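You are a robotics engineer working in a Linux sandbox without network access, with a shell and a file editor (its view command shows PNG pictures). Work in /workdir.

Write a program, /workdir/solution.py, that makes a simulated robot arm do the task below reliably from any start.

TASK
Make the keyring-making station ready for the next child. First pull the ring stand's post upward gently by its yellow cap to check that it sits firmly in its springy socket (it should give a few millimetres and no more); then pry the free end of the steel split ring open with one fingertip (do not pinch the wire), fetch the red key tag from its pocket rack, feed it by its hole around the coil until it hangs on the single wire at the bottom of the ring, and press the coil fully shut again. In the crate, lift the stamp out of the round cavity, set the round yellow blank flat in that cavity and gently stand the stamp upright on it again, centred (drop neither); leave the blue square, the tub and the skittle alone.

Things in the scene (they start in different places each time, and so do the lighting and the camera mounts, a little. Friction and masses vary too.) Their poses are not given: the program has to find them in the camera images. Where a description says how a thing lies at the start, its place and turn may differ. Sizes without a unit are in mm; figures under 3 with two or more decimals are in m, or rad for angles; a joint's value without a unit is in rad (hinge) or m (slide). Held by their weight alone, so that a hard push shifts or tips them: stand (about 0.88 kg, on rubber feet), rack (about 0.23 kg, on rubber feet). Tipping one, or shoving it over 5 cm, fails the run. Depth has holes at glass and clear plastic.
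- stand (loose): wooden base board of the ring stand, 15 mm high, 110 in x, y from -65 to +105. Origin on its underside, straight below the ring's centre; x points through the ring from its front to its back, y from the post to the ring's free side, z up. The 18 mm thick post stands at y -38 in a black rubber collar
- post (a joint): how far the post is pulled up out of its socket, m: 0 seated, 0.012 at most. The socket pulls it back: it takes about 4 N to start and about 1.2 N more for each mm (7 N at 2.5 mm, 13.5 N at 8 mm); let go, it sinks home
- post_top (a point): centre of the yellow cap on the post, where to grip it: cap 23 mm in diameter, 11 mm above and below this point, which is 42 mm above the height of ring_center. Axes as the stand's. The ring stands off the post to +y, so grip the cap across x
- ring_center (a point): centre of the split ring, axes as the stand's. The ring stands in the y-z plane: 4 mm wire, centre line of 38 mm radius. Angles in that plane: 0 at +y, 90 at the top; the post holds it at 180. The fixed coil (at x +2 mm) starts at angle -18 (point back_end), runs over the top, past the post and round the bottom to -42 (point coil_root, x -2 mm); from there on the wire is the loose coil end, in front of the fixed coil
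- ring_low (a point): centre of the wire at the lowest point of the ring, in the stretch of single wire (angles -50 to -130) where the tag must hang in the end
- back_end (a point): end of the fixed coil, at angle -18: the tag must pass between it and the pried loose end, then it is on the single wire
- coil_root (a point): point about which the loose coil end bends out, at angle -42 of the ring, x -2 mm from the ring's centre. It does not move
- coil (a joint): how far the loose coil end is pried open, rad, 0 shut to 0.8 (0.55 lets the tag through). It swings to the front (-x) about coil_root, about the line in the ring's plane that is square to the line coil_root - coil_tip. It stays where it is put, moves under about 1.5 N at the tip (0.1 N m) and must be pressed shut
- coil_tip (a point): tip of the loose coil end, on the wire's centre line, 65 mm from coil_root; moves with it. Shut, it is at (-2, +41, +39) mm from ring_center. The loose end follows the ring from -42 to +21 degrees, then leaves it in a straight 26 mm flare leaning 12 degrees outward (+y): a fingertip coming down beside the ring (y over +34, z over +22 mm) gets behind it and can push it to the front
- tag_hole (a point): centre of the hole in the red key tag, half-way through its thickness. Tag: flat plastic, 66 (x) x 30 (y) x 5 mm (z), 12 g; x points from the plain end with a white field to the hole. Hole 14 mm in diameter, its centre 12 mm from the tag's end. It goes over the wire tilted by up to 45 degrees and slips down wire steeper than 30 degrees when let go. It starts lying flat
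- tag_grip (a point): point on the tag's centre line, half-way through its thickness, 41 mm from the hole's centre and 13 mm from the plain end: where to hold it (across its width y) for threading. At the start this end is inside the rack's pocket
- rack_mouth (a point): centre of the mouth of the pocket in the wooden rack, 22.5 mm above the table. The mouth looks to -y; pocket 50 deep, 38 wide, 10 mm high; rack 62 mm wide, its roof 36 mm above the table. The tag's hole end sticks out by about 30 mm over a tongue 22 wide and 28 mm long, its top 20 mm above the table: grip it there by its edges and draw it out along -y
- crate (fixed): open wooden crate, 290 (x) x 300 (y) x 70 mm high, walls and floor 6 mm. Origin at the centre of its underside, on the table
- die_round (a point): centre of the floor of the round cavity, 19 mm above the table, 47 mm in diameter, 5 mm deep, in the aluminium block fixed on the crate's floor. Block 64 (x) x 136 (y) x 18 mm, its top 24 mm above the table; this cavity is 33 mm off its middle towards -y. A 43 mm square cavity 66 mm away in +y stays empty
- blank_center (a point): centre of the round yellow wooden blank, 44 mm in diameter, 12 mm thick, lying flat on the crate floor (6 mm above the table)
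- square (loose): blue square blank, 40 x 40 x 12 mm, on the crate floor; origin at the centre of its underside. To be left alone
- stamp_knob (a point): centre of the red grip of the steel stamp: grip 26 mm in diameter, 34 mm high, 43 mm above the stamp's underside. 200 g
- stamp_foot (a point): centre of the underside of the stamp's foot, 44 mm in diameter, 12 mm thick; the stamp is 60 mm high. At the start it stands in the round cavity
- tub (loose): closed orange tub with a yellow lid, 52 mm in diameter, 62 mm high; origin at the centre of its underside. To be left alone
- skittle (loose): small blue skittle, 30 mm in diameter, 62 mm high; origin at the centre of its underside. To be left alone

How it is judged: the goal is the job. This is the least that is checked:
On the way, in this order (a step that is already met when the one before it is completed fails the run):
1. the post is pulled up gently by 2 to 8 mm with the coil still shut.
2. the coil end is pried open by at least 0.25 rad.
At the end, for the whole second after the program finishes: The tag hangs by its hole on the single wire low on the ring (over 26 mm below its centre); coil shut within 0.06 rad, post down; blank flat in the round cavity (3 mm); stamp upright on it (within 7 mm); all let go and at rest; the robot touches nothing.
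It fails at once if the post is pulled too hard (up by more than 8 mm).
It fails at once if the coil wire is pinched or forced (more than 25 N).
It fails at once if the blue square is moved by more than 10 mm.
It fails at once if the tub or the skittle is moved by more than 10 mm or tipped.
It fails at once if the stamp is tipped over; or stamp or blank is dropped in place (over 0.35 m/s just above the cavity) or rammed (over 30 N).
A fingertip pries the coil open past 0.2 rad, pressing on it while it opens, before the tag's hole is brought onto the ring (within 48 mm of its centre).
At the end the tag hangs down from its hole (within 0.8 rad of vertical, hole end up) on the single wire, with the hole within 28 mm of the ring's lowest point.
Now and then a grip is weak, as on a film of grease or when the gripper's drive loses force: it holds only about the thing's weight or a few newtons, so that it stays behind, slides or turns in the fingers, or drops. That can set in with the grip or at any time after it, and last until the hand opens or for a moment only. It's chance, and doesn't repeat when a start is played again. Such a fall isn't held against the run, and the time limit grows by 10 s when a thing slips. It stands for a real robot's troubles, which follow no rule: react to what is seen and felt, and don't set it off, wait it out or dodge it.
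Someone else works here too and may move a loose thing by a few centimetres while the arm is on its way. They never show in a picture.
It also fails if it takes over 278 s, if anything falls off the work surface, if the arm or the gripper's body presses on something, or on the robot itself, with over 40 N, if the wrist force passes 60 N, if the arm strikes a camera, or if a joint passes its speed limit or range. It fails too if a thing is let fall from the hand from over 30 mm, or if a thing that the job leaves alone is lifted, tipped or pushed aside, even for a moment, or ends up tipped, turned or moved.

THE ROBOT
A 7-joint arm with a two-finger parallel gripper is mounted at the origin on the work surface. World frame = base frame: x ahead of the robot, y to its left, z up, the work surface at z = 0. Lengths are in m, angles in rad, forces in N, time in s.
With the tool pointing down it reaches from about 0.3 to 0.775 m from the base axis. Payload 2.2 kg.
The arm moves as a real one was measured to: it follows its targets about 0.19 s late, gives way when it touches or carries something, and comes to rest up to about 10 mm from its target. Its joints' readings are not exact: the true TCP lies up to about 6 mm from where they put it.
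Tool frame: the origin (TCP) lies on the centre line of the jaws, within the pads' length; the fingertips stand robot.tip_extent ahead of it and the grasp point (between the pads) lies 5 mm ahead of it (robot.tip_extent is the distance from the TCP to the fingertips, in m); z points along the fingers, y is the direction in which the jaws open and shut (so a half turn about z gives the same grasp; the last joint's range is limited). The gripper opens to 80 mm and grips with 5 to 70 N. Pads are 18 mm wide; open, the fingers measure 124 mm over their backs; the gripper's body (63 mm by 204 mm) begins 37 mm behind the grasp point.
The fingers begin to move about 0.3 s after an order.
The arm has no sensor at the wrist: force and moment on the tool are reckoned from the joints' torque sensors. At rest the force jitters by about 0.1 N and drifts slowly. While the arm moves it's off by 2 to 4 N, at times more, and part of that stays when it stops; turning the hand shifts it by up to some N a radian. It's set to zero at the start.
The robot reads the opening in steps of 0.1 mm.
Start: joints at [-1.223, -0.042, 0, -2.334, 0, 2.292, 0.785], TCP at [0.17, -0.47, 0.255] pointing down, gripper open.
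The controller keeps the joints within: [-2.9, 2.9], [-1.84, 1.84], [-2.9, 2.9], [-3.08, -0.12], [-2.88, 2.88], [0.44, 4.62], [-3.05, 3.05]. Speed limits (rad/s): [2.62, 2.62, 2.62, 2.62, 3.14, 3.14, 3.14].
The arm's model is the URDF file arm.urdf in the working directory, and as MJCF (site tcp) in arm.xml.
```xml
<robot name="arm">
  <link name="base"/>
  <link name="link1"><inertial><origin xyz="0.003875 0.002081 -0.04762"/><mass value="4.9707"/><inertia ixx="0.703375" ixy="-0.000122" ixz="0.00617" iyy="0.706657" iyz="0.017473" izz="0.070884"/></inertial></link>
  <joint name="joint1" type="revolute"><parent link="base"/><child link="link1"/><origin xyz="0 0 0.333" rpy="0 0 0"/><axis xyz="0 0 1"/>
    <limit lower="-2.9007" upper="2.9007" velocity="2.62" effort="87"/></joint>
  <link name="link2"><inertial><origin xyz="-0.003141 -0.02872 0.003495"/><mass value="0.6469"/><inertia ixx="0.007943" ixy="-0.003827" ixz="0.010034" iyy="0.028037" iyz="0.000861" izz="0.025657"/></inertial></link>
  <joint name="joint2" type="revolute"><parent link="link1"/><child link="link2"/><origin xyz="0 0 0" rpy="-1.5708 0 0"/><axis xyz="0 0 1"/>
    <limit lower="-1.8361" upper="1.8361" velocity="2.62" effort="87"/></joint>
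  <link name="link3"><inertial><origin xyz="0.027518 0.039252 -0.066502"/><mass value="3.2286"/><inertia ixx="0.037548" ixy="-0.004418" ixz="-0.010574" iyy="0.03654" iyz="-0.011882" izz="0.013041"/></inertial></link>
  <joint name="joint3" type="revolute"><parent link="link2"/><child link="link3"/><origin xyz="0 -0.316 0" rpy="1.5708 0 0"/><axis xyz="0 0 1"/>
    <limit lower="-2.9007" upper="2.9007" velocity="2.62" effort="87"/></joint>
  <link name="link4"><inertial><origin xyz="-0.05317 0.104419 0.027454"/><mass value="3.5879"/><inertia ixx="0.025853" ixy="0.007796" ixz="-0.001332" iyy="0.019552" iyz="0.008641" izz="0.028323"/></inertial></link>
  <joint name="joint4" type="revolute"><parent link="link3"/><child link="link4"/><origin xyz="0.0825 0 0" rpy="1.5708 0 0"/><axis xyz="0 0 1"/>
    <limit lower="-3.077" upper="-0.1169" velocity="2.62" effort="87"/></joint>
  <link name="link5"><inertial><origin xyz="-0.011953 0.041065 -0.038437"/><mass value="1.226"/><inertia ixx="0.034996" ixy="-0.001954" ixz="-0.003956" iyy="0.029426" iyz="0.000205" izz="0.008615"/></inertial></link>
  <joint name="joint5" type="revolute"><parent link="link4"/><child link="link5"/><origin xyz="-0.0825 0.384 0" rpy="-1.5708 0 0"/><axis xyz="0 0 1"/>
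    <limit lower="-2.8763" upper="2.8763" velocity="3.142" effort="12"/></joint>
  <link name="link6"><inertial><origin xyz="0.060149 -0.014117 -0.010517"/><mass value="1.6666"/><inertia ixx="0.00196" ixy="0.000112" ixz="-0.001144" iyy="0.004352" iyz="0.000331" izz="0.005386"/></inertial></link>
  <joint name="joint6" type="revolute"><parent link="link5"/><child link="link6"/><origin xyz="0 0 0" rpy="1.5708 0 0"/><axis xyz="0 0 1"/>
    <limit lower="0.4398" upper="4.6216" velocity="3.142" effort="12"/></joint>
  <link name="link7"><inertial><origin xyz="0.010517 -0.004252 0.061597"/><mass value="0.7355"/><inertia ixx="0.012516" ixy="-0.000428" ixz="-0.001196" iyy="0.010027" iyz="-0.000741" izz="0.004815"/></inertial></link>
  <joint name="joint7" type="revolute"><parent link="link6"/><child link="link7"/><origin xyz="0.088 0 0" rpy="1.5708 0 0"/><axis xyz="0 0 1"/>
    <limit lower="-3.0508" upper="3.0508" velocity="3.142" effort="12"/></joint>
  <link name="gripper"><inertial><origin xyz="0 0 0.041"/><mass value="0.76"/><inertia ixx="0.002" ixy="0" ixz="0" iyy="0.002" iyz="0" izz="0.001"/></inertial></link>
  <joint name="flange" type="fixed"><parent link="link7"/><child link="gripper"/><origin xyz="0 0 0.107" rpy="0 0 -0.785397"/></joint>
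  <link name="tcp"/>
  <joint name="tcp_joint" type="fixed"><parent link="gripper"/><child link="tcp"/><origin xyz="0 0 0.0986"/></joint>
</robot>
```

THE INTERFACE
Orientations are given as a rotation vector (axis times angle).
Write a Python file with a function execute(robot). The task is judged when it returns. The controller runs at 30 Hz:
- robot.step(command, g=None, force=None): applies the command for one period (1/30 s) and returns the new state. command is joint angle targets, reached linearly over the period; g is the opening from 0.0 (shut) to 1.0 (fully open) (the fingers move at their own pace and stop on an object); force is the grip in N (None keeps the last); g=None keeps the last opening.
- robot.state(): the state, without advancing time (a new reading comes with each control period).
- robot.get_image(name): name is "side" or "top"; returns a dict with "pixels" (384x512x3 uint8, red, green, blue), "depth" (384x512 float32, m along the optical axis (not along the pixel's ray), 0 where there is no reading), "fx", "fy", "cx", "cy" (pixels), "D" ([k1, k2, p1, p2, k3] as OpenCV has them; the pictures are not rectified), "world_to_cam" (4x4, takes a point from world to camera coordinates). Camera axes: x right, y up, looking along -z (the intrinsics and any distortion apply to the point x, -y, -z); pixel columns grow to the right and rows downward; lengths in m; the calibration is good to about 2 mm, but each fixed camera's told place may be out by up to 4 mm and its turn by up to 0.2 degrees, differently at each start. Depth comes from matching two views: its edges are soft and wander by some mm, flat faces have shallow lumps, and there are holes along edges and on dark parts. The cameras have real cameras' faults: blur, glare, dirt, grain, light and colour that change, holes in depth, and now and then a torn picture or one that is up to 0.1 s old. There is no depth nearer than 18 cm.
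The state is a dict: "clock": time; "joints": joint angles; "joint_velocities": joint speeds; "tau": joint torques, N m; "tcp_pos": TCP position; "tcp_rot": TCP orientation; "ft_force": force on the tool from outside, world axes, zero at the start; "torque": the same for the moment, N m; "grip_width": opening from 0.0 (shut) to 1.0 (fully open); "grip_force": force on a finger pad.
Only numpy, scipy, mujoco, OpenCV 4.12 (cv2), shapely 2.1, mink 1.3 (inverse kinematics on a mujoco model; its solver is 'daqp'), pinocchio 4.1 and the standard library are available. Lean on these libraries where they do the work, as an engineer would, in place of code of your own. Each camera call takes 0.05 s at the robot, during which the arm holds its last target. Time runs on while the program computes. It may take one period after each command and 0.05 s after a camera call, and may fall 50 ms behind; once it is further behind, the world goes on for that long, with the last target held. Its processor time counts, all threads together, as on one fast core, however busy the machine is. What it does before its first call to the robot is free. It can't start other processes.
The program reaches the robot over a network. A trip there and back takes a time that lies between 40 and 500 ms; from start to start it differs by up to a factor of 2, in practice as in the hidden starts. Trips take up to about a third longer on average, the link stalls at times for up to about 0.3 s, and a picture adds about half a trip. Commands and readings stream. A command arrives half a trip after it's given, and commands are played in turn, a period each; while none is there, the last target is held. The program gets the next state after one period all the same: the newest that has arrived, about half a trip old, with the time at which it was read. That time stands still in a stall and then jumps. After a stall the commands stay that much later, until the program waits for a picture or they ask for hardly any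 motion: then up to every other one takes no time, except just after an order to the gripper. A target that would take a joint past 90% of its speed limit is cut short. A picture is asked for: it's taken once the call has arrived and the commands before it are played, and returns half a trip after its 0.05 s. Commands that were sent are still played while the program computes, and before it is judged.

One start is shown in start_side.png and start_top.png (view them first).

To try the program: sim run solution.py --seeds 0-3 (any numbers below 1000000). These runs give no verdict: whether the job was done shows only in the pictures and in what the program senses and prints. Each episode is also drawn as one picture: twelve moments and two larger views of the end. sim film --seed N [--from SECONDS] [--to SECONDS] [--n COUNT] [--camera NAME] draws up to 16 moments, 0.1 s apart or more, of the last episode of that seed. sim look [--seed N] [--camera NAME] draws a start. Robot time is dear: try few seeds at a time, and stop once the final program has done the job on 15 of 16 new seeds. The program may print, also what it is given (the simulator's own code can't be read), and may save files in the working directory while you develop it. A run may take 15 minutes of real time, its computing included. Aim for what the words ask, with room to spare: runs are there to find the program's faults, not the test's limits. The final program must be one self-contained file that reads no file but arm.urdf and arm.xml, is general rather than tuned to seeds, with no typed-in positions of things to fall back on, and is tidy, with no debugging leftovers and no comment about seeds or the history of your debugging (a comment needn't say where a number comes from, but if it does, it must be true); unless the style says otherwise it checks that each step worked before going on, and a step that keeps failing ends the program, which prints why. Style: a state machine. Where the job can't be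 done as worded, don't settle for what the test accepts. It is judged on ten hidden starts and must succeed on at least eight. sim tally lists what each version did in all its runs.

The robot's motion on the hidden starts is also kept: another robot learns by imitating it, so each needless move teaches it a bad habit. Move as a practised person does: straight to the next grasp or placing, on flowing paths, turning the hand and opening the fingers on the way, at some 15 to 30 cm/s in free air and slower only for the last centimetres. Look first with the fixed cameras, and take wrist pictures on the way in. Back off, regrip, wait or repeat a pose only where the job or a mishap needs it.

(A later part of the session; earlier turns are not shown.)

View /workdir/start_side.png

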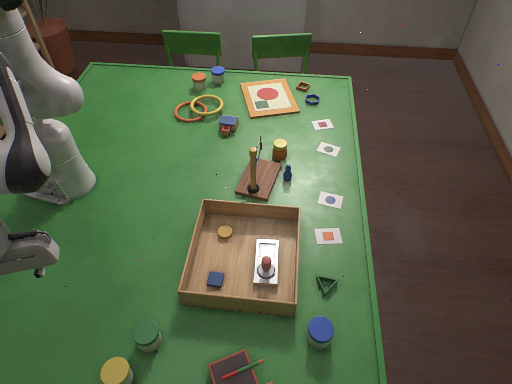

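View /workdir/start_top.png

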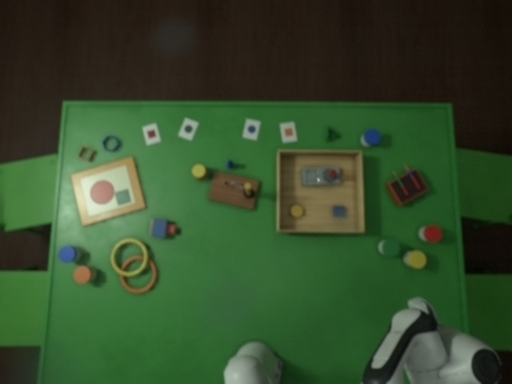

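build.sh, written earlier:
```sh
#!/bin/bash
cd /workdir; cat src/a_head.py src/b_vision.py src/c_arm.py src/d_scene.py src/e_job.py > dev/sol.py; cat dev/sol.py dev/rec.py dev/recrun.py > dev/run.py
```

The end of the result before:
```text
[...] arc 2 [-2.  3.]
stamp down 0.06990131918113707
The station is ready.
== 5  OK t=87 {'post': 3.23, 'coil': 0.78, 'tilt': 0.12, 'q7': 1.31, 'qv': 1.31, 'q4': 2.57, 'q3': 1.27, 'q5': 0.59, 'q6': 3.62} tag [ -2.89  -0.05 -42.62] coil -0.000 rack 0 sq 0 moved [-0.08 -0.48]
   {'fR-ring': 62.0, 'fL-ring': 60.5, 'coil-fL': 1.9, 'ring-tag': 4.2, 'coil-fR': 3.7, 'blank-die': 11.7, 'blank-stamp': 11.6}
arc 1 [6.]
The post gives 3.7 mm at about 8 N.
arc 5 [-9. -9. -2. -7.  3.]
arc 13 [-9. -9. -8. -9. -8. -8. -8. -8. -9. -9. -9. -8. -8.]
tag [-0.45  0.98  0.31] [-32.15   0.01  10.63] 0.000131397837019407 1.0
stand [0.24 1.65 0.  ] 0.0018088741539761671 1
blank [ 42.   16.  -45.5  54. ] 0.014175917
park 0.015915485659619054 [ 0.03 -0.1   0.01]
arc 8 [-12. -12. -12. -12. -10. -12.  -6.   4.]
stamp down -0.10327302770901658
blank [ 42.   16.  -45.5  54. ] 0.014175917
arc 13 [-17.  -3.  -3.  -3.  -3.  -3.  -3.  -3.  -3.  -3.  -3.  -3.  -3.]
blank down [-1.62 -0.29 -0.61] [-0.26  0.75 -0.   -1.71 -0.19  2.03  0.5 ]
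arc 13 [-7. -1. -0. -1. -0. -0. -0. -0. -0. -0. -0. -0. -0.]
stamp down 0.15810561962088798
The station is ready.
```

```bash
cd /workdir && wc -l src/*.py && cat src/a_head.py src/c_arm.py
```

```bash
cd /workdir && cat src/e_job.py | head -420
```

```bash
cd /workdir && cat src/e_job.py | tail -n +421
```

```bash
cd /workdir && cat src/d_scene.py
```

```bash
cd /workdir && cat src/b_vision.py
```

```bash
cd /workdir && cat dev/tf.py dev/tf_extra.py dev/lib.py dev/recrun.py dev/build.sh dev/ed.py; sim tally
```

```text
  214 src/a_head.py
  327 src/b_vision.py
  255 src/c_arm.py
  276 src/d_scene.py
  635 src/e_job.py
 1707 total
"""Readies the keyring-making station: a state machine on top of vision and arm control.

Vision  finds things coarsely in the top camera's height map, then fits their known shapes to
        both colour pictures.  The hand is fitted the same way, which ties what the cameras see
        to what the joints report.
Arm     streams smooth tool paths and cancels the joints' friction and lag.
Job     the states.  Each checks its own result and names the state to go on with.
"""
import os
from collections import Counter, deque
from contextlib import contextmanager
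from itertools import product

import cv2
import mink
import mujoco
import numpy as np
from scipy.interpolate import interp1d
from scipy.ndimage import gaussian_filter1d, maximum_filter1d
from scipy.spatial.distance import cdist
from scipy.spatial.transform import Rotation

cv2.setNumThreads(1)
MM = 1e-3
DT = 1 / 30
X, Y, Z = np.eye(3)

# Hand, in the tool frame.
TIP = 13.6 * MM
GRASP = 5 * MM
MAX_OPENING = 80 * MM
HEIGHT_ERROR = -2.7 * MM  # true less reported height of the tool, found by touching known faces

# Ring stand.  Points on the ring are given from the ring's centre.
BOARD_TOP, RING_HEIGHT = 15 * MM, 135 * MM
RING_RADIUS = 38 * MM
CAP, CAP_DIAMETER = np.array([0, -38, 42]) * MM, 23 * MM
COIL_ROOT = np.array([-2, 38 * np.cos(np.radians(-42)), 38 * np.sin(np.radians(-42))]) * MM
COIL_TIP = np.array([-2, 41, 39]) * MM
COIL_AXIS = np.cross(X, COIL_TIP - COIL_ROOT) / np.linalg.norm(COIL_TIP - COIL_ROOT)
COIL_OPEN = 0.8

# Key tag.  Its origin is the hole's centre.
TAG_WIDTH, TAG_THICKNESS = 30 * MM, 5 * MM
TONGUE_TOP = 20 * MM
HOLE_OUT = 18 * MM  # from the rack's mouth to the hole, at the start

# Crate.
CRATE_HALF = np.array([145, 150]) * MM
CRATE_FLOOR, CRATE_RIM = 6 * MM, 70 * MM
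CAVITY_FLOOR, CAVITY_DIAMETER, BLOCK_TOP = 19 * MM, 47 * MM, 24 * MM
BLANK_DIAMETER, BLANK_THICKNESS = 44 * MM, 12 * MM
KNOB_DIAMETER, KNOB_HEIGHT, STAMP_WEIGHT = 26 * MM, 43 * MM, 2.0


# ---------------------------------------------------------------- geometry

class Pose:
    """A rigid transform; `a @ b` composes and `a(points)` maps points."""

    def __init__(self, p=(0, 0, 0), R=None):
        self.p = np.array(p, float)
        self.R = np.eye(3) if R is None else R

    def __matmul__(self, other):
        return Pose(self(other.p), self.R @ other.R)

    def __call__(self, points):
        return np.asarray(points) @ self.R.T + self.p

    def inv(self):
        return Pose(-self.p @ self.R, self.R.T)

    def moved(self, offset):
        return Pose(self.p + offset, self.R)

    @property
    def yaw(self):
        return np.arctan2(self.R[1, 0], self.R[0, 0])


def turn(axis, angle):
    return cv2.Rodrigues(np.asarray(axis, float) * angle)[0]


def turn_between(R_from, R_to):
    return Rotation.from_matrix(R_to @ R_from.T).as_rotvec()


def planar(x, y, yaw=0.0, z=0.0):
    return Pose((x, y, z), turn(Z, yaw))


def norm(v):
    return float(np.linalg.norm(v))


def mm(*values):
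    return np.array(values, float) * MM


def box(xs, ys, zs):
    """Corners of a box, from its limits in mm."""
    return np.array([(x, y, z) for x in xs for y in ys for z in zs], float) * MM


def cylinder(diameter, zs, centre=(0, 0), n=14):
    """Rim points of an upright cylinder, from its sizes in mm."""
    a = np.arange(n) * 2 * np.pi / n
    r = diameter / 2 * 1.015
    return np.array([(centre[0] + r * np.cos(t), centre[1] + r * np.sin(t), z) for z in zs for t in a]) * MM


def ring_points(degrees, x):
    a = np.radians(degrees)
    return np.column_stack([np.broadcast_to(x, a.shape), RING_RADIUS * np.cos(a), RING_RADIUS * np.sin(a)])


def coil_swing(angle):
    """The loose end's move, in the ring's frame, when it is pried open by `angle`."""
    R = turn(COIL_AXIS, angle)
    return Pose(COIL_ROOT - R @ COIL_ROOT, R)


LOOSE_END = np.vstack([COIL_TIP, ring_points(np.linspace(21, -42, 5), -2 * MM)])
FIXED_COIL = ring_points(np.linspace(-18, 318, 15), np.linspace(2, -2, 15) * MM)


# ---------------------------------------------------------------- shapes
# A shape is a list of (colour name, points of a convex part), drawn in that order.

def placed(pose, shape):
    return [(colour, pose(points)) for colour, points in shape]


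def block_shape(name, xs, ys, zs):
    return [(name + ' side', box(xs, ys, zs)), (name, box(xs, ys, zs[1:]))]


def disc_shape(name, diameter, zs, centre=(0, 0)):
    return [(name + ' side', cylinder(diameter, zs, centre)), (name, cylinder(diameter, zs[1:], centre))]


def wire_shape(name, line):
    ball = np.vstack([np.eye(3), -np.eye(3)]) * 2.1 * MM
    return [(name, np.vstack([a + ball, b + ball])) for a, b in zip(line[:-1], line[1:])]


def tag_shape(pose, eye):
    """The tag at `pose`, with as much of its hole as can be seen through from `eye`."""
    outline = np.array([(12, 13), (10, 15), (-52, 15), (-54, 13)], float)
    outline = np.vstack([outline, outline * (1, -1)])
    sight = pose.inv()(eye)
    up = np.copysign(2.5, sight[2])
    near, far = (np.column_stack([outline, np.full(8, z)]) * MM for z in (up, -up))
    across = sight * (1, 1, 0) / norm(sight[:2])
    hidden = min(5 * norm(sight[:2]) / abs(sight[2]), 13.5)
    angles = np.linspace(-1, 1, 5) * np.arccos(hidden / 14)
    arc = 7 * (np.outer(np.cos(angles), across) + np.outer(np.sin(angles), np.cross(Z, across)))
    return placed(pose, [('tag side', np.vstack([near, far])), ('tag', near), ('field', box((-49, -21), (-10, 10), (up,))),
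                         ('tag side', cylinder(14, (up,))), ('hole', (np.vstack([arc, hidden * across - arc]) + up * Z) * MM)])


BOARD = placed(Pose(-RING_HEIGHT * Z), block_shape('board', (-55, 55), (-65, 105), (0, 15)) + [
    ('collar', cylinder(36, (15, 24), (0, -38)))])
POST = [('post', cylinder(18, (24 - RING_HEIGHT / MM, 31), (0, -38)))] + disc_shape('cap', 23, (31, 53), (0, -38))
RACK = block_shape('rack', (-31, 31), (0, 56), (2, 30)) + [
    ('rack front', box((-31, 31), (0,), (2, 30))), ('mouth', box((-19, 19), (0,), (20, 30))),
    ('rack side', box((-11, 11), (-28, 0), (2, 20))), ('rack front', box((-11, 11), (-28,), (2, 20))),
    ('tongue', box((-11, 11), (-28, 0), (20,)))]
RACK_ROOF = block_shape('roof', (-31, 31), (0, 50), (30, 36))
CRATE = [('crate', box((-145, 145), (-150, 150), (0, 70))), ('rim', box((-145, 145), (-150, 150), (70,))),
         ('inside', box((-139, 139), (-144, 144), (70,)))]
DIE = block_shape('die', (-32, 32), (-35, 101), (6, 24))
BLANK = disc_shape('blank', 44, (0, 12))
STAMP = disc_shape('foot', 44, (5, 12)) + [('neck', cylinder(14, (12, 26)))] + disc_shape('knob', 26, (26, 60))


def hand_shape(opening):
    """The hand's outline in the tool frame, as the side camera shows it."""
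    shape = []
    for side in (-1, 1):
        def out(*ys):
            return [side * (opening / MM / 2 + y) for y in ys]
        shape += [('finger', np.vstack([box((-7, 7), out(3, 12), (0, 9.5)), box((-10.5, 10.5), out(14, 28), (-36,))])),
                  ('pad', box((-7, 7), out(0, 8.5), (-3, 9.5)))]
    body = np.vstack([box((-13.7, 13.7), (-89.5, 90.7), (-60, -33.2)), box((-13.4, 13.4), (-98.8, 100), (-60, -39.6))])
    return shape + [('wrist', box((-13.7, 13.7), (-98.8, 100), (-130, -60))), ('body', body),
                    ('wrist', cylinder(84, (-220, -110)))]


def hiding(shape):
    """The shape as something that only hides what lies behind it."""
    return [(None, points) for _, points in shape]


def loose_end_shape(coil):
    return wire_shape('loose end', coil_swing(coil)(LOOSE_END))


def stand_shape(coil):
    return BOARD + wire_shape('wire', FIXED_COIL) + loose_end_shape(coil) + POST


def tag_in_rack(out):
    """The tag's pose in the rack's frame, with its hole `out` from the mouth."""
    return planar(0, -out, -np.pi / 2, TONGUE_TOP + TAG_THICKNESS / 2)


def rack_shape(rack, eye):
    """The rack with the end of the tag that sticks out of it."""
    tag = [(colour, np.minimum(points, (1, 0, 1))) for colour, points in tag_shape(tag_in_rack(HOLE_OUT), rack.inv()(eye))]
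    return placed(rack, RACK + tag + RACK_ROOF)


# ---------------------------------------------------------------- arm

def tool_pose(p, yaw, tilt=None):
    """Tool pose that points down with its x axis at `yaw`, then is tilted by the matrix `tilt`."""
    R = turn(Z, yaw) @ np.diag([1., -1, -1])
    return Pose(p, R if tilt is None else tilt @ R)


def to_coordinates(pose):
    """Position, yaw and tilt vector.  Yaw is unwrapped so as to keep the last joint in its range."""
    axis = np.cross(-Z, pose.R[:, 2])
    tilt = axis / (norm(axis) + 1e-12) * np.arccos(np.clip(-pose.R[2, 2], -1, 1))
    middle = np.arctan2(pose.p[1], pose.p[0]) + np.pi / 4
    yaw = Pose(R=turn(tilt, -1) @ pose.R).yaw
    return np.r_[pose.p, middle + (yaw - middle + np.pi) % (2 * np.pi) - np.pi, tilt[:2]]


def from_coordinates(c):
    return tool_pose(c[:3], c[3], turn((c[4], c[5], 0), 1))


ELBOW_UP, ELBOW_OUT = 0.0, -1.3  # angles of the third joint
NO_PUSH = np.zeros(6)


def wrench(force, lever=(0, 0, 0)):
    return np.r_[force, np.cross(lever, force)]


class Arm:
    """Moves the tool.  Poses are as the cameras see them; `offset` is seen less reported position."""
    # The arm's own controller and friction, fitted to its recorded motion.
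    JOINT_STIFFNESS = np.array([42, 33.6, 53, 26, 37, 28.4, 9.9])
    FLANGE_STIFFNESS = np.repeat([415, 15.3], 3)
    JOINT_DAMPING = np.array([6.2, 8.3, 6.6, 5.8, 4.2, 2.1, 1.3])
    FLANGE_DAMPING = np.repeat([37, 2.0], 3)
    FRICTION = np.array([0.76, 0.75, 0.64, 0.60, 0.90, 0.85, 0.35])
    FRICTION_PER_LOAD = 0.011
    JOINT_SPEED = 1.3
    BIAS = np.array([-0.02, 0.27, -0.11, 0.29, 0, 0.03, -0.01])

    def __init__(self, robot, model):
        self.robot, self.model = robot, model
        self.state = robot.state()
        self.reference = mink.Configuration(model, np.array(self.state['joints']))
        self.reach = mink.FrameTask('tcp', 'site', position_cost=10.0, orientation_cost=0.3)
        self.posture = mink.PostureTask(model, cost=0.02)
        self.limits = [mink.ConfigurationLimit(model, min_distance_from_limits=0.07)]
        self.target = self.reported()
        self.offset = HEIGHT_ERROR * Z
        self.lag = 10
        self.opening, self.grip_force = MAX_OPENING, 20.0
        self.least_pad_force = 0.0  # since the fingers closed
        self.push = NO_PUSH  # force and moment that the tool is to bear on what it holds or touches
        self.stiff = np.eye(3)  # projects onto the directions in which position errors are corrected
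        self.trim, self.speed, self.slip = np.zeros(7), np.zeros(7), np.zeros(7)
        self.sent = deque([(self.target, np.zeros(6))] * 40, maxlen=40)
        self.states = deque([self.state], maxlen=30)
        self.error = np.zeros(6)

    def reported(self):
        return Pose(self.state['tcp_pos'], turn(self.state['tcp_rot'], 1))

    def tool(self):
        return self.reported().moved(self.offset)

    def aim(self):
        return self.target.moved(self.offset)

    def width(self):
        return self.state['grip_width'] * MAX_OPENING

    def pad_force(self):
        return self.state['grip_force']

    def force(self, count=5):
        return np.mean([s['ft_force'] for s in list(self.states)[-count:]], 0)

    def drift(self, count=5):
        """How far the tool has moved over the last readings."""
        recent = list(self.states)[-count - 1:]
        stalled = recent[-1]['clock'] - recent[0]['clock'] < (count - 0.7) * DT
        return np.inf if stalled else norm(recent[-1]['tcp_pos'] - recent[0]['tcp_pos'])

    def skeleton(self):
        """Points along the arm, for telling it from other things in a picture."""
        joints = np.vstack([self.reference.data.xanchor, self.reference.data.site_xpos[0] - 0.1 * self.target.R[:, 2]])
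        return np.vstack([np.linspace(a, b, 5) for a, b in zip(joints[:-1], joints[1:])])

    def solve(self, configuration, pose, near, pull=0.0):
        """One step of inverse kinematics, staying near the joint angles `near`; the more so with `pull`."""
        self.reach.set_target(mink.SE3.from_rotation_and_translation(mink.SO3.from_matrix(pose.R), pose.p))
        self.posture.set_target(near)
        self.posture.set_cost(0.02 + pull)
        step = mink.solve_ik(configuration, [self.reach, self.posture], 1.0, 'daqp', 1e-9, limits=self.limits)
        configuration.integrate_inplace(step / max(1, np.abs(step).max() / 0.4), 1.0)

    def joints_for(self, pose, elbow):
        """Joint angles for a pose, with the third joint at `elbow` and the wrist unflipped."""
        bearing = np.arctan2(pose.p[1], pose.p[0])
        wrist = np.clip(bearing + np.pi / 4 - to_coordinates(pose)[3], -2.8, 2.8)
        configuration = mink.Configuration(self.model, np.array([bearing - elbow, 0.5, elbow, -2.4, 0, 2.8, wrist]))
        for _ in range(25):
            self.solve(configuration, pose, np.where(np.arange(7) == 2, elbow, configuration.q))
        return configuration.q

    def can_take(self, pose):
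        """Whether a pose is in reach, with the wrist well short of lying straight, where it would lock."""
        wrist = pose.p - 0.23 * pose.R[:, 2]
        upright = pose.R[2, 2] < -0.999
        return norm(wrist[:2]) < 0.73 and (upright or self.joints_for(pose, ELBOW_UP)[5] < np.pi - 0.35)

    def correct(self, jacobian):
        """Trims the targets by the error against what was asked a network trip ago."""
        now = self.reported()
        window = list(self.sent)[-self.lag - 9:-self.lag + 2]
        distances = [norm(now.p - pose.p) for pose, _ in window]
        asked, trim_then = window[len(window) - 1 - int(np.argmin(distances[::-1]))][0], self.sent[-self.lag - 4][1]
        self.error = np.r_[asked.p - now.p, turn_between(now.R, asked.R)]
        hurried = norm(self.target.p - window[0][0].p) > 0.045 or np.abs(self.speed).max() > 0.35
        if hurried or self.drift(2) > 2 * MM:
            self.trim *= 0.95 if hurried else 1
            return
        dead = np.repeat([0.15 * MM, 0.003], 3)
        error = self.error - np.clip(self.error, -dead, dead)
        most = np.repeat([6 * MM, 0.03], 3)
        change = np.clip(trim_then + error, -most, most) - jacobian @ self.trim
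        change[:3] = self.stiff @ change[:3]
        self.trim += 0.12 * np.linalg.pinv(jacobian, 1e-2) @ change

    def tick(self, target=None, joints=None):
        """One control period."""
        before = self.reference.q + self.trim
        speed = np.zeros(7)
        if target is not None:
            self.target, speed = target, (joints - self.reference.q) / DT
            self.reference.update(joints)
        data, jacobian, flange, inertial = self.reference.data, np.zeros((6, 7)), np.zeros((6, 7)), np.zeros(7)
        mujoco.mj_forward(self.model, data)
        mujoco.mj_jacSite(self.model, data, jacobian[:3], jacobian[3:], 0)
        mujoco.mj_jacBody(self.model, data, flange[:3], flange[3:], self.model.site_bodyid[0])
        mujoco.mj_mulM(self.model, data, inertial, (speed - self.speed) / DT)
        self.speed = speed
        self.correct(jacobian)
        q = self.reference.q + self.trim
        self.slip = np.clip(self.slip + np.clip((q - before) / 0.0004, -0.5, 0.5), -1, 1)
        friction = (self.FRICTION + self.FRICTION_PER_LOAD * np.abs(data.qfrc_bias)) * self.slip
        damping = np.diag(self.JOINT_DAMPING) + flange.T * self.FLANGE_DAMPING @ flange
        stiffness = np.diag(self.JOINT_STIFFNESS) + flange.T * self.FLANGE_STIFFNESS @ flange
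        torque = 0.93 * friction - self.BIAS + 0.8 * (inertial + damping @ speed) + jacobian.T @ self.push
        command = np.clip(q + np.linalg.solve(stiffness, torque), *(self.model.jnt_range + (0.02, -0.02)).T)
        self.sent.append((self.target, jacobian @ self.trim))
        self.state = self.robot.step(command, self.opening / MAX_OPENING, self.grip_force)
        self.states.append(self.state)
        self.least_pad_force = min(self.least_pad_force, self.pad_force())

    def plan(self, legs, elbow=None, ease=0.5):
        """Tool coordinates and joint angles for each period of a smooth path through legs of (pose, speed).

        With `elbow`, the third joint goes to that angle on the way.
        """
        poses = [self.target] + [pose.moved(-self.offset) for pose, _ in legs]
        knots = np.array([to_coordinates(pose) for pose in poses])
        travel, turning = (np.linalg.norm(part, axis=1) for part in np.hsplit(np.diff(knots, axis=0), 2))
        speeds = np.array([speed for _, speed in legs])
        durations = np.maximum(travel / speeds, turning / np.minimum(0.25 + 5 * speeds, 1.2)) + 1e-6
        progress = np.r_[0, np.cumsum(turning + travel + 1e-9)]
        progress /= progress[-1]
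        start = self.reference.q
        if elbow is not None:
            change = self.joints_for(poses[-1], elbow) - start
            durations = np.maximum(durations, np.diff(progress) * np.abs(change).max() / 1.1)
        times = np.r_[0, np.cumsum(durations)]
        kernel = np.hanning(round(ease / DT) + 2)[1:-1]
        clock = np.arange(1 - len(kernel), np.ceil(times[-1] / DT) + len(kernel)) * DT
        path = np.transpose([np.convolve(np.interp(clock, times, column), kernel / kernel.sum(), 'valid')
                             for column in (*knots.T, progress)])
        configuration = mink.Configuration(self.model, start)
        rows = [np.r_[knots[0], start]]
        for *coordinates, share in path[1:]:
            # While the posture changes, the hand's turn gives way a little to keep the joints on a direct course.
            near, pull = (configuration.q, 0) if elbow is None else (start + share * change, 0.1 * np.sin(np.pi * share))
            for _ in range(2):
                self.solve(configuration, from_coordinates(coordinates), near, pull)
            site = configuration.data.site(0)
            rows.append(np.r_[to_coordinates(Pose(site.xpos, site.xmat.reshape(3, 3))), configuration.q])
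        haste = np.maximum(np.abs(np.diff(rows, axis=0))[:, 6:].max(1) / (self.JOINT_SPEED * DT), 1)
        clock = np.r_[0, np.cumsum(gaussian_filter1d(maximum_filter1d(haste, 7), 2))]
        return interp1d(clock, rows, axis=0)(np.linspace(0, clock[-1], round(clock[-1]) + 1)[1:])

    def follow(self, path, until=None, push=None):
        """Plays a planned path, changing to `push` on the way.  Stops early, and returns True, once `until()` holds."""
        pushes = np.linspace(self.push, self.push if push is None else push, len(path) + 1)
        for point, self.push in zip(path, pushes[1:]):
            self.tick(from_coordinates(point), point[6:])
            if until is not None and until():
                return True
        return False

    def move(self, *legs, until=None, push=None, elbow=None, ease=0.5):
        return self.follow(self.plan(legs, elbow, ease), until, push)

    @contextmanager
    def yielding(self, *directions):
        """Lets the tool give way, like a spring, along these directions."""
        self.stiff = np.eye(3) - sum(np.outer(d, d) for d in directions)
        try:
            yield
        finally:
            self.stiff = np.eye(3)

    def relax(self, push=NO_PUSH):
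        """Takes the place where the tool has stopped as its target."""
        self.move((Pose(self.tool().p, self.target.R), 0.03), push=push, ease=0.15)
        self.sent.extend([self.sent[-1]] * len(self.sent))

    def held_back(self, distance):
        """Whether something keeps the tool this far from its path."""
        return norm(self.error[:3]) > distance

    def come_to_rest(self):
        self.wait(self.lag * DT)
        self.wait(1.5, lambda: self.drift(4) < 0.15 * MM)

    def wait(self, seconds, until=None):
        for _ in range(round(seconds / DT)):
            self.tick()
            if until is not None and until():
                return True
        return False

    def settle(self, tolerance=0.8 * MM, patience=2.0, until=lambda: False):
        """Waits until the tool rests at its target; returns True if `until()` ends the wait."""
        def there():
            return norm(self.stiff @ (self.target.p - self.state['tcp_pos'])) < tolerance and self.drift(3) < tolerance / 2
        self.wait(patience, lambda: there() or until())
        return until()

    def grip(self, opening, force=None):
        self.opening, self.grip_force = opening, force or self.grip_force

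    def wait_for_fingers(self):
        """Waits until the closing fingers have arrived or have stopped on something."""
        def done():
            recent = list(self.states)[-4:]
            still = self.drift(3) < np.inf and np.ptp([s['grip_width'] for s in recent]) < 0.003
            return still and min(s['grip_force'] for s in recent) > 0.3 or self.width() < self.opening + MM
        self.wait(2.2, done)
        self.least_pad_force = self.pad_force()

    def slipping(self):
        """Whether the grip has given way at any time since the fingers closed."""
        return self.least_pad_force < 0.5 * self.grip_force
```

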